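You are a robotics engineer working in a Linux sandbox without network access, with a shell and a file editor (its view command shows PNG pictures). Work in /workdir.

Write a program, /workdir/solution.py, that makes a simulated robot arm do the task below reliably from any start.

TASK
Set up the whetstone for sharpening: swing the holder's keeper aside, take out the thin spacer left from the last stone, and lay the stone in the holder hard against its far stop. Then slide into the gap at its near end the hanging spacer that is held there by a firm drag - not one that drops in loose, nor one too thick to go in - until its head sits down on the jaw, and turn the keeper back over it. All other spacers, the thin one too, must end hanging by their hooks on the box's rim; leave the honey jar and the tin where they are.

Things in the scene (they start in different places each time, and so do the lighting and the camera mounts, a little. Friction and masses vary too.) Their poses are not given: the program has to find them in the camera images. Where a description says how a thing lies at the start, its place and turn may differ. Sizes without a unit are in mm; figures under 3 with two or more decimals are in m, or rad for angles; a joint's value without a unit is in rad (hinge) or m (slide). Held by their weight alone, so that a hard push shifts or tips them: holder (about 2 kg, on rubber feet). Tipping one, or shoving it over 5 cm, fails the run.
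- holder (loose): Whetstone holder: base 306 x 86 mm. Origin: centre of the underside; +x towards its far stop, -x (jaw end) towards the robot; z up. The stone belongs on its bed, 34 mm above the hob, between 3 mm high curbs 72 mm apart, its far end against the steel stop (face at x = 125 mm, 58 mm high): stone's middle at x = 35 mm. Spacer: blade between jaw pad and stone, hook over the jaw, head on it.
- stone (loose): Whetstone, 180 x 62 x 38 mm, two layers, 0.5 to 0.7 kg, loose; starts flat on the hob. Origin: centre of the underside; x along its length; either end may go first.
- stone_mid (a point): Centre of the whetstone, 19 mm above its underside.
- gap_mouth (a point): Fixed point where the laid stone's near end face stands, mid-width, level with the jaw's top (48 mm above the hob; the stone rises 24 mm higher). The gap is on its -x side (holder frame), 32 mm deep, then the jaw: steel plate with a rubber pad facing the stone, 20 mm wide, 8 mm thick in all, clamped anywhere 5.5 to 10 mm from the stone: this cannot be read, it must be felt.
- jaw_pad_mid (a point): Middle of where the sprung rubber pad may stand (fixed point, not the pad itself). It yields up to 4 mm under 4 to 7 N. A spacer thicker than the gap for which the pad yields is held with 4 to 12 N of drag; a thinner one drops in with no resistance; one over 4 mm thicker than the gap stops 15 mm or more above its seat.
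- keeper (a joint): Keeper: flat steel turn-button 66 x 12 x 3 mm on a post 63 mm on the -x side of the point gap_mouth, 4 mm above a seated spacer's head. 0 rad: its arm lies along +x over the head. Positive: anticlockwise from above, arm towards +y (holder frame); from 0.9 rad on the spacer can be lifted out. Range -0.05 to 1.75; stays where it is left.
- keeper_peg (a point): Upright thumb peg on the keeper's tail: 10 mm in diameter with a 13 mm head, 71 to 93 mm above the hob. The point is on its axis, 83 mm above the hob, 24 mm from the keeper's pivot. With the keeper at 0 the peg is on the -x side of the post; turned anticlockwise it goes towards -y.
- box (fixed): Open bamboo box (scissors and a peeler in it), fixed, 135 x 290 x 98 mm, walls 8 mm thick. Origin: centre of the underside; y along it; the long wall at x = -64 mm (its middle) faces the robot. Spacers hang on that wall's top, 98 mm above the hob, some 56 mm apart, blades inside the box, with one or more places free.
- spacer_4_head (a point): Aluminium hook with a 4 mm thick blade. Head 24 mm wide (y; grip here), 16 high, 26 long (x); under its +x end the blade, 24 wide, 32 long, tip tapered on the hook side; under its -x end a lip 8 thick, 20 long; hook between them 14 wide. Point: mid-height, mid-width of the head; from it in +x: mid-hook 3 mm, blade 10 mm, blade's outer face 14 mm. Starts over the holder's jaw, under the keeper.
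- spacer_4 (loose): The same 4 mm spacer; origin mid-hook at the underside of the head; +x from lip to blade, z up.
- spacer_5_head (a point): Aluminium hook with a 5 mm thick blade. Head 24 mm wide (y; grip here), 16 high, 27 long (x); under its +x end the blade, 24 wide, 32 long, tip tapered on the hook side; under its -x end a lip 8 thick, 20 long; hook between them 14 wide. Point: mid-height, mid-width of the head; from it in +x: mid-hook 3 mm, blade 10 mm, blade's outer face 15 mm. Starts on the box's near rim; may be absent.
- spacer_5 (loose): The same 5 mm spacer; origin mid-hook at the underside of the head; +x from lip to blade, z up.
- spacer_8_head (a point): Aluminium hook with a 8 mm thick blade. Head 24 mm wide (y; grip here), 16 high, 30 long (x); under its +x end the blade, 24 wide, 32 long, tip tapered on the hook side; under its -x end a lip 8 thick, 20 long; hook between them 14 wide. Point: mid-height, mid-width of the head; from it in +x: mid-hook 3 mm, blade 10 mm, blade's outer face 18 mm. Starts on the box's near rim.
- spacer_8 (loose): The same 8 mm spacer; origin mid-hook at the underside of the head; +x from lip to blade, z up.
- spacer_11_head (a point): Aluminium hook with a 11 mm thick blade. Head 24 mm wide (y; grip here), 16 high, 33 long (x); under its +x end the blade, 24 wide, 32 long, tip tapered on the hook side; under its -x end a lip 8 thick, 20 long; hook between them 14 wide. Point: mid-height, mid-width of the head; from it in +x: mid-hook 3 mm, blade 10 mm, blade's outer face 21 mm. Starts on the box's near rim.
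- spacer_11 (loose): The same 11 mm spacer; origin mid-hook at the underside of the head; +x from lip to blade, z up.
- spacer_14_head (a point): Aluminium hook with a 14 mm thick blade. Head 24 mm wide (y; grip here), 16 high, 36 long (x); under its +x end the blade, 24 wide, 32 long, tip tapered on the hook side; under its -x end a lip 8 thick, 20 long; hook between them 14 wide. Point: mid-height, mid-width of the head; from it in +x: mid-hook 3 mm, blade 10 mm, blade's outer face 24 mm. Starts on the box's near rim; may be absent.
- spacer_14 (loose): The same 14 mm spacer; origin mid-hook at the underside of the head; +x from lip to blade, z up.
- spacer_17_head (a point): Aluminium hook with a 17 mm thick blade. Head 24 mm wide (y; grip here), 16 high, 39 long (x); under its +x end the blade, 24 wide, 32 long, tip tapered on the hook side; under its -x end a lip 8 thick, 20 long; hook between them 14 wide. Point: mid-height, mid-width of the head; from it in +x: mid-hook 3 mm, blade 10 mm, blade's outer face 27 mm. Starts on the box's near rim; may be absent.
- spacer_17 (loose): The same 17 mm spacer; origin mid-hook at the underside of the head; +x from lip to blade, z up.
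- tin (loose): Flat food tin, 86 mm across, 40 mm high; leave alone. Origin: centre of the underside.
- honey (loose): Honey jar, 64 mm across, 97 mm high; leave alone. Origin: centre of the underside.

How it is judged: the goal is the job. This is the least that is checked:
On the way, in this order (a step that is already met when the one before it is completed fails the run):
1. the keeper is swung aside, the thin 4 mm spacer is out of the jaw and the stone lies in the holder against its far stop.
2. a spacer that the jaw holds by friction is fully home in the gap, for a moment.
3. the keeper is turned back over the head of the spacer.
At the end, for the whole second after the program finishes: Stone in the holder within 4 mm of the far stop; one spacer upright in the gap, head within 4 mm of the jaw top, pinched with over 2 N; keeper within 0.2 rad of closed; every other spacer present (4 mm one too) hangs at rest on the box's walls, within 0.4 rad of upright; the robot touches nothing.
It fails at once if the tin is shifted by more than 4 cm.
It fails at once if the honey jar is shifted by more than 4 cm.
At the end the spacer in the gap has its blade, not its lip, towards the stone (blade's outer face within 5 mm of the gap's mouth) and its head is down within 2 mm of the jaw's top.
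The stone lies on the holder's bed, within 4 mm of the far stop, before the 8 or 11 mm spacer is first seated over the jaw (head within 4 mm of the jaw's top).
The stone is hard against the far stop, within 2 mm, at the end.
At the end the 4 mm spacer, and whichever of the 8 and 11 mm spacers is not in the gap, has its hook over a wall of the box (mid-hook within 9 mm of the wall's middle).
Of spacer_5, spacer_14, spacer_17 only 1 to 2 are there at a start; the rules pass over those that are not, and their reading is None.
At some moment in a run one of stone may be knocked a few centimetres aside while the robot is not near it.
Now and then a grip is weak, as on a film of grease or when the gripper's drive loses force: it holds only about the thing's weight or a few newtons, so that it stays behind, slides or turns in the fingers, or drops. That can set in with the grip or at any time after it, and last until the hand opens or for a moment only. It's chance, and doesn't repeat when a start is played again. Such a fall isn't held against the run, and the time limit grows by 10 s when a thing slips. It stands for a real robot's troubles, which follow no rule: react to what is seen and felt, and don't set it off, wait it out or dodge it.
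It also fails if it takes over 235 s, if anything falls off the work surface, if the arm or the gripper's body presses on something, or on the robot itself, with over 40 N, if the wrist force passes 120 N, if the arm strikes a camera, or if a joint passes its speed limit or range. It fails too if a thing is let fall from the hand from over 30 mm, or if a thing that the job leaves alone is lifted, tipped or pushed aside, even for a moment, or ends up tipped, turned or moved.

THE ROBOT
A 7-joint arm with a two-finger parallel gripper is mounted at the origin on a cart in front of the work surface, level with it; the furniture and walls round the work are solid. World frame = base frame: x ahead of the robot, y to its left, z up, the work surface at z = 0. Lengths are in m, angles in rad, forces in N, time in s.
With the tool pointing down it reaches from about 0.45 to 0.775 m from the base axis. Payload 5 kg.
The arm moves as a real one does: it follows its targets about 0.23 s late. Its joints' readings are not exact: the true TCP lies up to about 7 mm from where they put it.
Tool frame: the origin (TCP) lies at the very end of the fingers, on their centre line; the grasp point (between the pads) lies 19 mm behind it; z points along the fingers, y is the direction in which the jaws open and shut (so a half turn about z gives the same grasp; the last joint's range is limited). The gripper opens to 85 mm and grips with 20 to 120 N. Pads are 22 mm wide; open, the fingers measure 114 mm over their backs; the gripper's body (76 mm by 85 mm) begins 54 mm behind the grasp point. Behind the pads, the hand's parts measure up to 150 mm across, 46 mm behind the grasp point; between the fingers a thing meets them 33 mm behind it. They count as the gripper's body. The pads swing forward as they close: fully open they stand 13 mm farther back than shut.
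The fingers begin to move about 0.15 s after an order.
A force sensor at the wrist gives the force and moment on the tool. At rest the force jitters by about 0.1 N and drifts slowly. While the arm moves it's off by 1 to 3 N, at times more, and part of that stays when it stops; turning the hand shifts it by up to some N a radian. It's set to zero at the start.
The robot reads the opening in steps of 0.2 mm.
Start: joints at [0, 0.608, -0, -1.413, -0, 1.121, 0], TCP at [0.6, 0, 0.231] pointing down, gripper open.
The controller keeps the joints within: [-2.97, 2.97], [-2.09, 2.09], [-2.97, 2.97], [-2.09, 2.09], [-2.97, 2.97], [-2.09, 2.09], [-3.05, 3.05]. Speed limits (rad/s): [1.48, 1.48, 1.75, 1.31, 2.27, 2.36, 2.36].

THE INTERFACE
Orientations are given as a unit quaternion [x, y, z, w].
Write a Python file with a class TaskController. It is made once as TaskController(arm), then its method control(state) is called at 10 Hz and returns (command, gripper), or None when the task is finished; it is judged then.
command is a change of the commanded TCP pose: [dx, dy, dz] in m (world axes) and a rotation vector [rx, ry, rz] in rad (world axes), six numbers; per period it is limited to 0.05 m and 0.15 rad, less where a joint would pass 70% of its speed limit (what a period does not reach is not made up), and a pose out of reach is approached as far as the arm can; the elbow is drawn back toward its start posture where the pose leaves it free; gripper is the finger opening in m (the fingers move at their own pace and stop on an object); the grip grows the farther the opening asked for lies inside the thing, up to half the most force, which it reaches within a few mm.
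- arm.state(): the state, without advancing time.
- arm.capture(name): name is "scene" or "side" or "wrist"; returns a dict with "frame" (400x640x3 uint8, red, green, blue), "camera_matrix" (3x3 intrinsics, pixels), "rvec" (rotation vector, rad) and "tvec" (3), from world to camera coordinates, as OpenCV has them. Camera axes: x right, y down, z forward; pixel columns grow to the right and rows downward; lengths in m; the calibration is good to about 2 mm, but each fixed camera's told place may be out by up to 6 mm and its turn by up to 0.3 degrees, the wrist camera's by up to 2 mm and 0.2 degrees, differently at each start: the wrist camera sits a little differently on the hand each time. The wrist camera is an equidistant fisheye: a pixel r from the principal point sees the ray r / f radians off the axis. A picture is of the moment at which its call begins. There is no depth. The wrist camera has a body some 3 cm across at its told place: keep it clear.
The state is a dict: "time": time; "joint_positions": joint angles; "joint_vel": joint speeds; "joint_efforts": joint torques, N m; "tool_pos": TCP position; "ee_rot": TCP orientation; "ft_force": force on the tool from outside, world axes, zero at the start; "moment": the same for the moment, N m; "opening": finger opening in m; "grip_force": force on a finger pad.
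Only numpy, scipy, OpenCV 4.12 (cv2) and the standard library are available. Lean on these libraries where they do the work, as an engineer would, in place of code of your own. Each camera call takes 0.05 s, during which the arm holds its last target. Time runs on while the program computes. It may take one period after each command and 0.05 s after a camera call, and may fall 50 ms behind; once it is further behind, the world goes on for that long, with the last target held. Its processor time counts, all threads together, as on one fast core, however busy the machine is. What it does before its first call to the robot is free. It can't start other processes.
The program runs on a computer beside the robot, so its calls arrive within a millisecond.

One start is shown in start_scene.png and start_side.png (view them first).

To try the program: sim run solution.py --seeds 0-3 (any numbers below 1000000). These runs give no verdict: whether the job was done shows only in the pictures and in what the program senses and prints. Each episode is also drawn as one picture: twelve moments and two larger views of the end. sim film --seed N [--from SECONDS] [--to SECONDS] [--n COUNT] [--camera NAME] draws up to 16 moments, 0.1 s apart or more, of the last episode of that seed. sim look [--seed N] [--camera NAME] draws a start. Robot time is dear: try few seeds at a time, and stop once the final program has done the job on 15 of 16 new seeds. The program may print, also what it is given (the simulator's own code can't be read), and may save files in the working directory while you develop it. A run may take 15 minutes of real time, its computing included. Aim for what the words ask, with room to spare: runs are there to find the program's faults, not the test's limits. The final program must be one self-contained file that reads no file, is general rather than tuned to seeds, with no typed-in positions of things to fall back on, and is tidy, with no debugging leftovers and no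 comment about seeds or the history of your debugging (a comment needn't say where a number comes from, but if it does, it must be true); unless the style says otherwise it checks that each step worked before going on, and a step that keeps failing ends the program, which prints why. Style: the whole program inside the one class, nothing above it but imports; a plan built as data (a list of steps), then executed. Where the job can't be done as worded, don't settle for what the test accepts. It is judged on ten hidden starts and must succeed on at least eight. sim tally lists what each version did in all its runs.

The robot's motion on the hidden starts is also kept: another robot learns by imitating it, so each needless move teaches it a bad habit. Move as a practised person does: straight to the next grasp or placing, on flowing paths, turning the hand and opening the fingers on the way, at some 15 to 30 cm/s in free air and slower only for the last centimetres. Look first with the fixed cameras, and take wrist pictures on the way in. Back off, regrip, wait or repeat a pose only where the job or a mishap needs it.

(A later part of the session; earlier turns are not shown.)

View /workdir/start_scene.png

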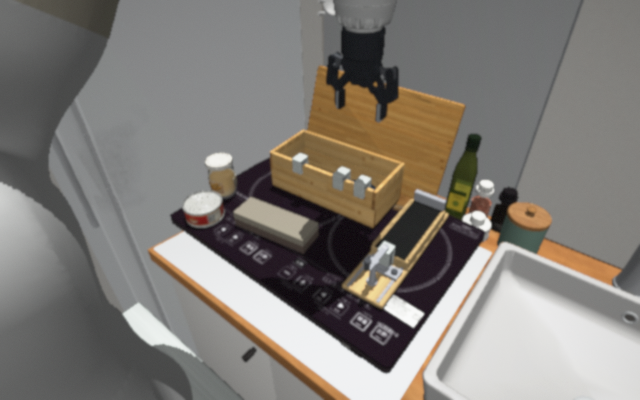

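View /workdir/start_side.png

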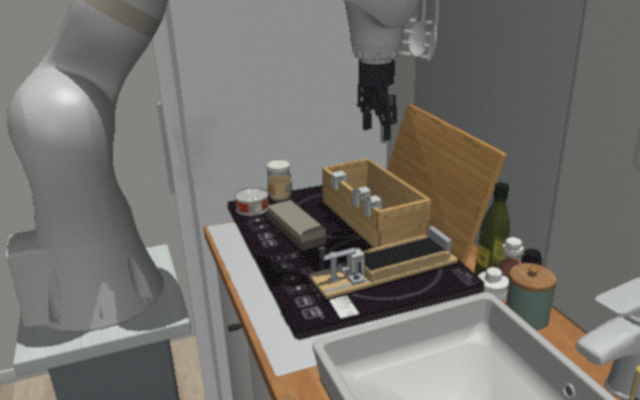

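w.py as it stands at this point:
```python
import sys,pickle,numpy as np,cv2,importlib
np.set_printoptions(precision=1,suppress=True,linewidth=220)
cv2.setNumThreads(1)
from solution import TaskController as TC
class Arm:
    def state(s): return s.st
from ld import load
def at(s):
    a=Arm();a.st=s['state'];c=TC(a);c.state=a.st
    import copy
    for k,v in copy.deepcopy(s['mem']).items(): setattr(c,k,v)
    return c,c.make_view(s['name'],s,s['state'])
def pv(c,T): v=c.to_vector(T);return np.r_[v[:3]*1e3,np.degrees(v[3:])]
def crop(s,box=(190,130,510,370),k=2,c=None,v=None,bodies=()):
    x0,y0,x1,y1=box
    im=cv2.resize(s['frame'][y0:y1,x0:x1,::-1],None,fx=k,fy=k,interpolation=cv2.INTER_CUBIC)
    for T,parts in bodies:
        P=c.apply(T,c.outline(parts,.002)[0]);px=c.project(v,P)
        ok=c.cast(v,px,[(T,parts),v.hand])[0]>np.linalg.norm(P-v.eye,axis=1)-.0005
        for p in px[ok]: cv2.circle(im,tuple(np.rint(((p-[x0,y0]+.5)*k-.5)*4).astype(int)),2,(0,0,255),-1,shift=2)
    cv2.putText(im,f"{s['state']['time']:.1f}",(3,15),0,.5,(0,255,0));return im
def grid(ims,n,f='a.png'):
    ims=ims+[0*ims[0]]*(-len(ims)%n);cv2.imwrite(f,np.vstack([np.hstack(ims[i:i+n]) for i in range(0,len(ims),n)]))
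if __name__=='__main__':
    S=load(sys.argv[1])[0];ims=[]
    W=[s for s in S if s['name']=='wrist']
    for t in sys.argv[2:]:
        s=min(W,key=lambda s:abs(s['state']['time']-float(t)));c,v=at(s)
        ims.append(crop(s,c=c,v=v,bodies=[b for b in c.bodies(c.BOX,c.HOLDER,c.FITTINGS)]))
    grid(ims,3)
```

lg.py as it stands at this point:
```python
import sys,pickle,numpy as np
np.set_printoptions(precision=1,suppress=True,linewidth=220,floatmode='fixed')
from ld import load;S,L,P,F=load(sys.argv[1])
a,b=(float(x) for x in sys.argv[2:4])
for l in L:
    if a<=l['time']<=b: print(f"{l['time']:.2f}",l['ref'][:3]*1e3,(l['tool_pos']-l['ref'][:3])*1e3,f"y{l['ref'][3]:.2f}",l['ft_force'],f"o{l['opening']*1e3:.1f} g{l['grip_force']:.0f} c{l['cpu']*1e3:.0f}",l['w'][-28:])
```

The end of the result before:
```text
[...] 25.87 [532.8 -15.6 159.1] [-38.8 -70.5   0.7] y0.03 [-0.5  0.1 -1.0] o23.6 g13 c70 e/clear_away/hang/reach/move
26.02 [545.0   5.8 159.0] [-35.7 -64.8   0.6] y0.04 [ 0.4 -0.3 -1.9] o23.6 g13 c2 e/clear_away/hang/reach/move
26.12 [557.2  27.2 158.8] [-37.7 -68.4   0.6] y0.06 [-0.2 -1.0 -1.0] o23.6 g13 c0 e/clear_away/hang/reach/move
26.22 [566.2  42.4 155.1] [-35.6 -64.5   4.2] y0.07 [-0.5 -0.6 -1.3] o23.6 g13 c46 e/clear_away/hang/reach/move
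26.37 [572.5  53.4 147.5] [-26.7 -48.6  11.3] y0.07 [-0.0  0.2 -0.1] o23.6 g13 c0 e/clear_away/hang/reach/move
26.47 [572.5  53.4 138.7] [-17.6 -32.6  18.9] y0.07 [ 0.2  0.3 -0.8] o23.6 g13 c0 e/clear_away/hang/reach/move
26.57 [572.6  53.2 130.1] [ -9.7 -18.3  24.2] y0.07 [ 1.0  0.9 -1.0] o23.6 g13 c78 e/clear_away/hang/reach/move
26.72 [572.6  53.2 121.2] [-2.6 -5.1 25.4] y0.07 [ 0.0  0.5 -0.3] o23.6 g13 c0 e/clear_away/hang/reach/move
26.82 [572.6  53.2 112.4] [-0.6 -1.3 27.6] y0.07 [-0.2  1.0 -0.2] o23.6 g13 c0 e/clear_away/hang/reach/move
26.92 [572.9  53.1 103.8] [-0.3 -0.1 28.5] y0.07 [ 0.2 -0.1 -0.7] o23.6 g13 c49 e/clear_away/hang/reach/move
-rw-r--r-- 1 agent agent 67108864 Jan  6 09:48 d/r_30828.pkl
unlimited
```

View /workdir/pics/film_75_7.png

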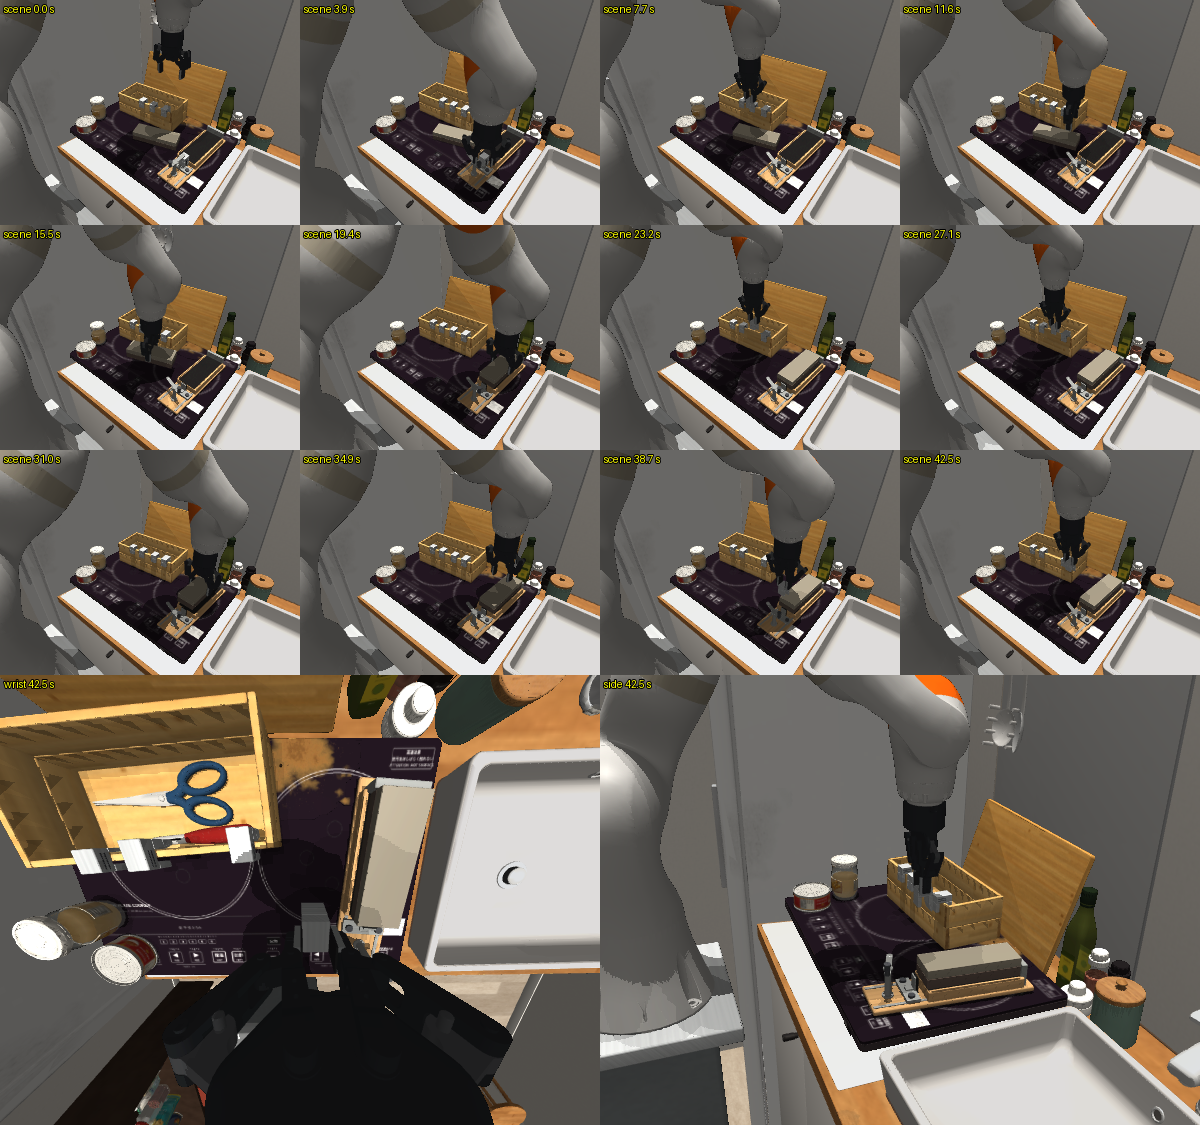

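```bash
cd /workdir && cat > t9.py <<'E'
from w import *
S,L,P,F=load(sys.argv[1]);a,b=map(float,sys.argv[2:4])
for i,s in enumerate(S):
    t=s['state']['time']
    if a<=t<=b:
        c,v=at(s);print(f"{t:.1f}",s['name'],s['w'][-30:])
        H=c.holder
        for n,k,p,r in F:
            if n==i:
                if k==(-155,151) and r.seen>.4:H=r.pose
                nm={-155:'holder',-90:'stone',-15:'spacer',-67.5:'box',-24:'keeper'}[k[0]]
                ref=np.linalg.inv(H) if nm=='stone' else np.linalg.inv(c.hand_pose(c.state)) if nm=='spacer' else np.eye(4)
                print('    ',nm,f"{r.seen:.2f}",pv(c,ref@r.pose))
E
python3 t9.py 30828 20 20.2;python3 t9.py 30828 22.6 25.2; python3 w.py 30828 20.1 23.6 24.0 24.4 24.7 24.8
```

View /workdir/a.png

```text
20.2 wrist lay_stone/release/move
     holder 0.84 [ 520.  -175.5   -0.    -4.2    0.    -0. ]
     stone 0.98 [35.2 -0.  33.4  0.   0.2  0. ]
23.0 wrist t_spacer/try_in_gap/reach/move
     spacer 0.91 [ 3.   1.2 -4.9  0.   0.2 -0. ]
     holder 0.81 [ 518.9 -176.5   -0.2   -4.     0.    -0. ]
     stone 0.63 [33.7  1.9 32.6  0.2  0.4  0. ]
23.3 wrist t_spacer/try_in_gap/reach/move
     spacer 0.87 [ 3.   1.2 -4.9  0.   0.2 -0. ]
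     holder 0.84 [ 518.7 -177.2   -0.5   -3.8    0.    -0. ]
     stone 0.73 [33.2  2.2 32.7  0.3  0.5 -0.2]
23.7 wrist t_spacer/try_in_gap/reach/move
     spacer 0.86 [ 3.2  1.2 -4.8  0.   0.  -0. ]
     holder 0.70 [ 518.7 -176.6   -0.6   -3.9    0.    -0. ]
     stone 0.83 [26.8  2.5 32.8  0.3  0.5 -0.1]
24.0 wrist t_spacer/try_in_gap/reach/move
     spacer 0.87 [ 3.1  1.2 -4.7  0.   0.  -0. ]
     holder 0.74 [ 519.  -176.2   -0.7   -3.8    0.    -0. ]
     stone 0.71 [26.6  2.7 32.6  0.4  0.5 -0.2]
24.4 wrist t_spacer/try_in_gap/reach/move
     spacer 0.69 [ 3.1  1.3 -4.9  0.   0.1 -0. ]
     spacer 0.69 [ 2.8  1.2 -5.6  0.   0.4 -0. ]
     holder 1.00 [ 519.1 -175.3   -0.6   -4.     0.    -0. ]
     stone 0.72 [26.4  2.6 32.7  0.6  0.5 -0.2]
24.7 wrist t_spacer/try_in_gap/reach/move
     spacer 0.45 [ 3.1  1.2 -4.8  0.   0.1 -0. ]
     spacer 0.45 [ 2.8  1.2 -5.5  0.   0.4 -0. ]
     spacer 0.34 [ 5.2  1.3 -3.   0.  -8.5 -0. ]
     spacer 0.52 [ 1.5  1.2 -6.7  0.   4.6  0. ]
     spacer 0.30 [  7.3   1.2   0.3   0.  -19.6  -0. ]
     spacer 0.40 [ -4.8   1.1 -11.5  -0.   18.9  -0. ]
     holder 0.97 [ 518.6 -175.2   -0.2   -4.2    0.    -0. ]
     stone 0.92 [26.9  3.1 32.7  0.7  0.5 -0.2]
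25.2 wrist one/clear_away/hang/reach/move
     spacer 0.37 [ 2.8  1.1 -4.6  0.   0.  -0. ]
     spacer 0.37 [ 2.9  1.1 -4.   0.   0.1 -0. ]
     spacer 0.31 [ 5.6  1.2 -5.5  0.  -8.3 -0. ]
     spacer 0.34 [ 1.3  1.1 -1.7  0.   7.1  0. ]
     spacer 0.23 [  8.5   1.2  -2.6   0.  -20.   -0. ]
     spacer 0.36 [-3.   0.9 -5.5 -0.  19.4 -0. ]
     box 0.99 [634.6 121.4  -0.5   4.3   0.    0. ]
```

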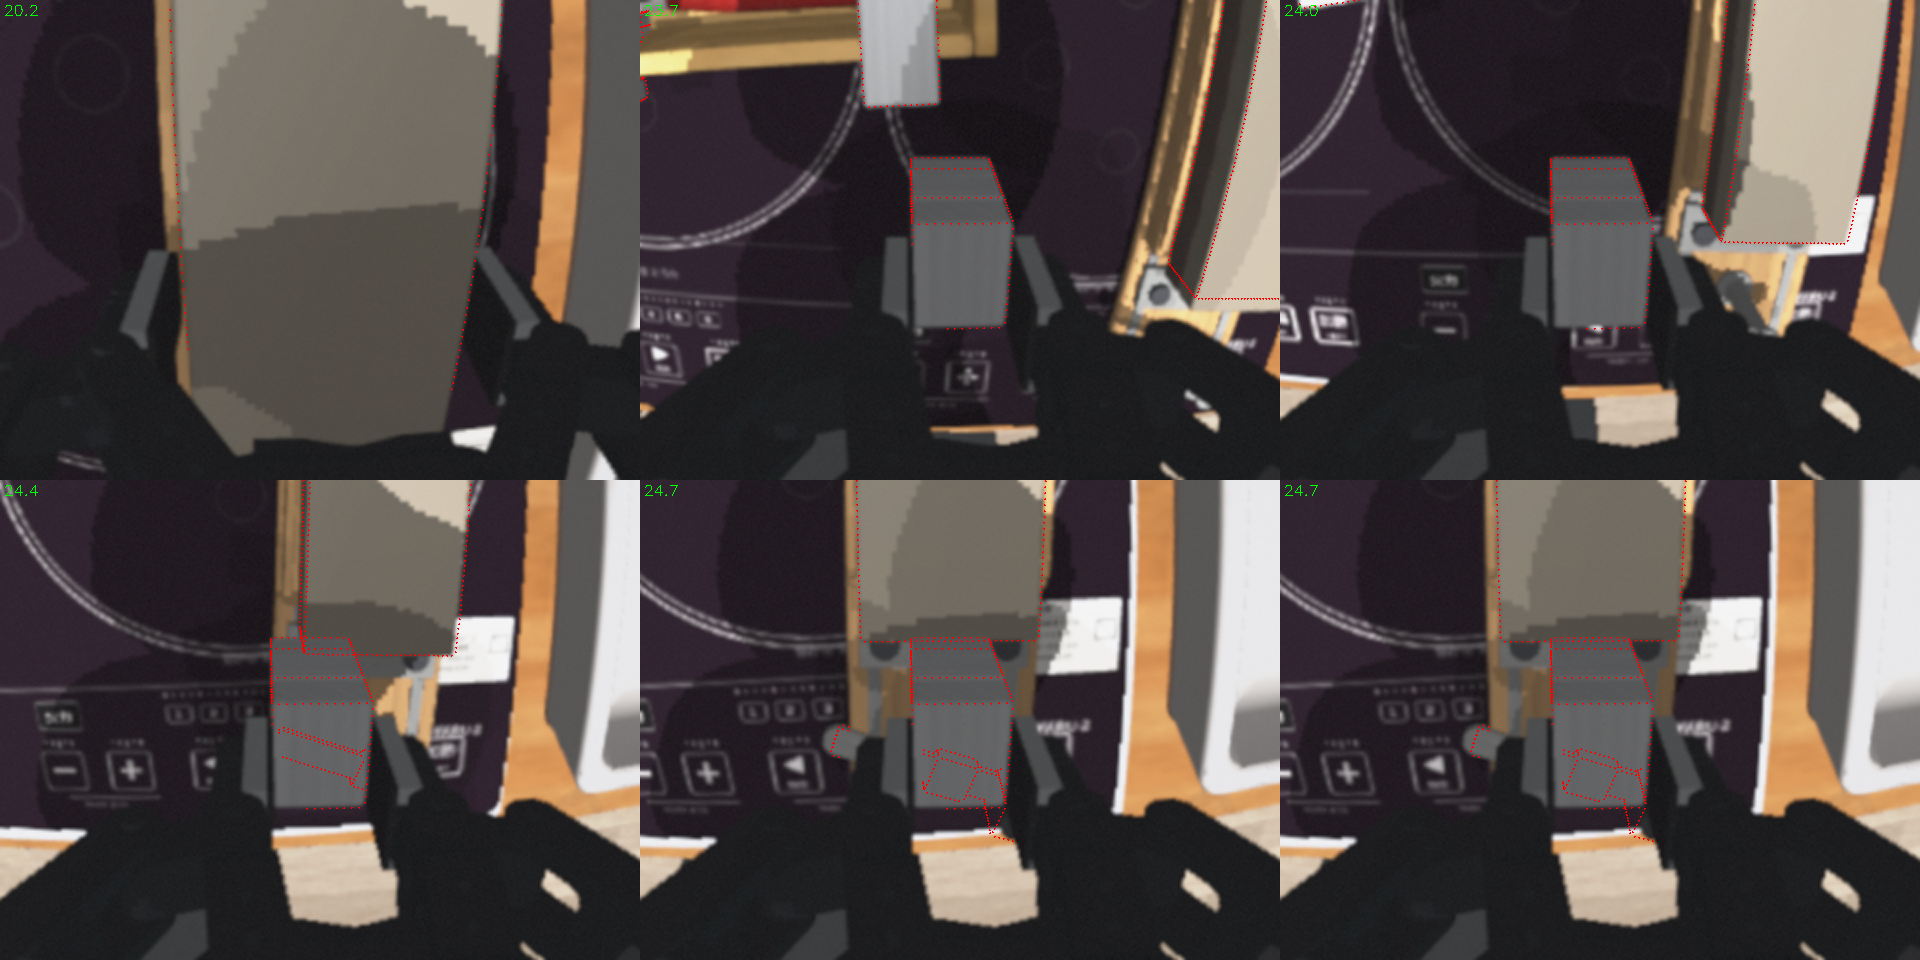

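```bash
cd /workdir && sim film --seed 7 --from 23.0 --to 24.0 --n 6 --camera side; python3 lg.py 30828 27 43 | awk 'NR%3==0' | cut -c1-130
```

```text
picture: /workdir/pics/part_5_7.png
27.27 [572.9  53.1 103.8] [-0.1  0.1  5.1] y0.07 [ 0.3 -0.1 -1.5] o23.6 g13 c0 lear_away/hang/release/pause
27.57 [572.9  53.1 123.8] [ -0.1   0.0 -19.2] y0.07 [-0.2  0.1 -0.6] o37.9 g0 c0 clear_away/hang/release/move
28.02 [565.2 -13.0 123.7] [ 7.0 58.4 -2.0] y0.03 [0.3 1.1 0.4] o51.3 g0 c0 _stone/pick_stone/reach/move
28.37 [556.6 -85.7 122.2] [ 9.4 72.2  1.6] y-0.01 [0.3 0.1 0.3] o73.0 g0 c0 _stone/pick_stone/reach/move
28.72 [ 548.2 -157.8  120.5] [ 9.4 71.9  1.7] y-0.05 [-0.0  0.4 -0.6] o73.0 g0 c0 _stone/pick_stone/reach/move
29.07 [ 546.0 -176.1  104.6] [ 3.6 22.3 15.7] y-0.06 [ 0.2 -0.7  0.6] o73.0 g0 c0 _stone/pick_stone/reach/move
29.42 [ 546.0 -175.3   79.3] [ 0.3 -0.2 25.0] y-0.06 [ 0.1 -0.0  0.7] o73.0 g0 c0 _stone/pick_stone/reach/move
29.77 [ 545.9 -175.3   53.1] [ 0.2 -0.1 26.1] y-0.06 [-0.2 -0.3  0.3] o73.0 g0 c1 _stone/pick_stone/reach/move
30.12 [ 545.8 -175.4   35.5] [ 0.2  0.1 17.6] y-0.06 [ 0.2  0.1 -0.1] o73.0 g0 c0 stone/pick_stone/reach/pause
30.42 [ 545.8 -175.4   35.5] [-0.0  0.0  1.9] y-0.06 [-0.1  0.1 -0.4] o73.0 g0 c0 _stone/pick_stone/grip/pause
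30.72 [ 545.8 -175.4   65.5] [ -0.1   0.2 -29.0] y-0.06 [ 0.1  0.1 -8.5] o61.1 g67 c0 lay_stone/reach/move
31.02 [ 545.8 -175.4  110.7] [ -0.0   0.0 -49.4] y-0.06 [ 0.3 -0.5 -7.5] o61.1 g67 c0 lay_stone/reach/move
31.37 [ 551.7 -178.9   73.5] [-4.6  2.9 25.3] y-0.07 [-0.3  0.0 -4.6] o61.1 g67 c0 lay_stone/reach/move
31.72 [ 551.5 -179.0   48.0] [-0.2  0.2 27.3] y-0.07 [ 0.2 -0.3 -6.9] o61.1 g67 c0 lay_stone/reach/move
32.07 [ 551.6 -178.9   39.6] [-0.2 -0.0 10.0] y-0.07 [-0.3 -0.1 -6.8] o61.1 g67 c1 lay_stone/reach/pause
32.37 [ 553.0 -179.0   39.6] [-1.6  0.2  0.4] y-0.07 [-0.3 -0.0 -6.9] o61.1 g67 c0 lay_stone/feel/nudge
32.67 [ 555.1 -179.1   39.6] [-2.5  0.3 -0.2] y-0.07 [-0.2 -0.0 -6.5] o61.1 g67 c0 lay_stone/feel/nudge
32.97 [ 554.4 -179.1   39.6] [ 0.0  0.1 -0.3] y-0.07 [-4.7  0.5 -4.8] o61.1 g67 c0 lay_stone/feel/pause
33.27 [ 554.4 -179.1   37.5] [-0.0  0.0  1.6] y-0.07 [-1.6 -0.2 -5.8] o61.1 g67 c0 lay_stone/feel/nudge
33.57 [ 554.4 -179.1   35.4] [-0.2  0.1  2.1] y-0.07 [ 0.0 -0.2 -6.6] o61.1 g67 c0 lay_stone/feel/nudge
33.87 [ 554.4 -179.1   36.3] [ 0.0  0.0 -0.2] y-0.07 [-3.1  2.2 16.3] o61.1 g69 c0 lay_stone/release/pause
34.17 [ 554.5 -179.1   56.3] [ -0.0   0.0 -19.6] y-0.07 [-0.1 -0.3 -0.3] o70.1 g0 c0 lay_stone/release/move
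34.52 [ 555.0 -172.5  105.9] [ -0.5  -6.7 -49.2] y-0.07 [ 0.0 -0.4 -0.9] o70.1 g0 c0 pacer/pick_spacer/reach/move
34.87 [ 558.7 -125.4  134.9] [ -3.1 -45.8 -29.2] y-0.04 [ 0.2 -0.3 -0.7] o57.0 g0 c0 pacer/pick_spacer/reach/move
35.22 [564.5 -52.0 135.2] [ -4.9 -72.4  -1.4] y0.01 [ 0.0 -1.4 -0.1] o38.0 g0 c0 pacer/pick_spacer/reach/move
35.57 [570.4  20.5 135.7] [ -4.9 -72.5  -0.5] y0.06 [-0.6 -0.1 -0.5] o38.0 g0 c0 pacer/pick_spacer/reach/move
35.92 [572.9  53.4 119.8] [ -1.7 -34.8  14.9] y0.08 [-0.1  0.6  0.2] o38.0 g0 c0 pacer/pick_spacer/reach/move
36.27 [572.8  53.2 101.9] [ 0.3 -1.0 17.4] y0.08 [-0.4  0.5  0.9] o38.0 g0 c0 acer/pick_spacer/reach/pause
36.57 [572.8  53.2 101.9] [0.0 0.1 1.9] y0.08 [-0.3 -0.2 -0.5] o38.0 g0 c0 pacer/pick_spacer/grip/pause
36.87 [572.8  53.2 132.5] [ -0.0   0.0 -29.6] y0.08 [-0.4 -0.0 -1.6] o22.9 g35 c0 spacer/try_in_gap/reach/move
37.22 [553.2  18.8 160.0] [ 19.2  33.3 -27.4] y0.05 [ 0.2  0.5 -0.5] o22.9 g35 c2 spacer/try_in_gap/reach/move
37.57 [517.3 -44.4 159.9] [35.7 61.2 -1.4] y0.01 [-0.3  0.7 -0.9] o22.9 g35 c0 spacer/try_in_gap/reach/move
37.92 [ 481.3 -107.0  159.9] [36.9 61.7  0.1] y-0.02 [-0.3  0.4  0.6] o22.9 g35 c0 spacer/try_in_gap/reach/move
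38.27 [ 451.3 -159.0  150.5] [30.8 51.0  9.5] y-0.06 [ 0.4  0.4 -0.4] o22.9 g35 c1 spacer/try_in_gap/reach/move
38.62 [ 443.8 -171.1  115.5] [ 9.5 14.2 32.5] y-0.07 [ 0.1 -0.9 -0.0] o22.9 g35 c0 spacer/try_in_gap/reach/move
38.97 [ 444.5 -171.0   95.1] [-0.2  0.2 20.7] y-0.07 [-0.6 -0.4 -1.2] o22.9 g35 c0 /try_in_gap/slide_down/nudge
39.27 [ 446.6 -171.1   88.3] [-2.2  0.1  8.9] y-0.07 [-0.2  0.0 -1.2] o22.9 g35 c0 /try_in_gap/slide_down/nudge
39.57 [ 448.7 -171.3   87.3] [-2.4  0.2  2.2] y-0.07 [-0.1 -0.1 -1.0] o22.9 g35 c1 /try_in_gap/slide_down/nudge
39.87 [ 446.5 -171.1   78.3] [0.4 0.0 8.2] y-0.07 [-4.9  0.2  2.6] o22.9 g35 c0 /try_in_gap/slide_down/nudge
40.17 [ 446.3 -171.1   69.3] [ 0.2 -0.0 10.0] y-0.07 [-1.1  0.3 -0.1] o22.9 g35 c0 /try_in_gap/slide_down/nudge
40.47 [ 446.3 -171.1   60.3] [ 0.1 -0.0 10.1] y-0.07 [-0.3 -0.4 -0.7] o22.9 g35 c0 /try_in_gap/slide_down/nudge
40.77 [ 446.3 -171.1   55.7] [ 0.0 -0.0  5.8] y-0.07 [-0.3 -0.4 -0.9] o22.9 g35 c0 /try_in_gap/slide_down/nudge
41.07 [ 446.3 -171.1   71.8] [ -0.0   0.0 -15.5] y-0.07 [-0.0 -0.1 -1.0] o22.9 g35 c56 r/clear_away/hang/reach/move
41.42 [ 447.3 -169.3  118.8] [ -1.0  -1.8 -48.9] y-0.07 [ 0.0 -0.1 -2.0] o22.9 g35 c84 r/clear_away/hang/reach/move
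41.77 [ 464.3 -139.0  160.0] [-15.8 -28.9 -44.9] y-0.05 [ 0.6 -1.0 -1.8] o22.9 g35 c114 r/clear_away/hang/reach/move
42.12 [499.7 -75.4 159.6] [-35.3 -65.2  -5.1] y-0.01 [-0.4 -0.6  0.3] o22.9 g35 c110 r/clear_away/hang/reach/move
```

View /workdir/pics/part_5_7.png

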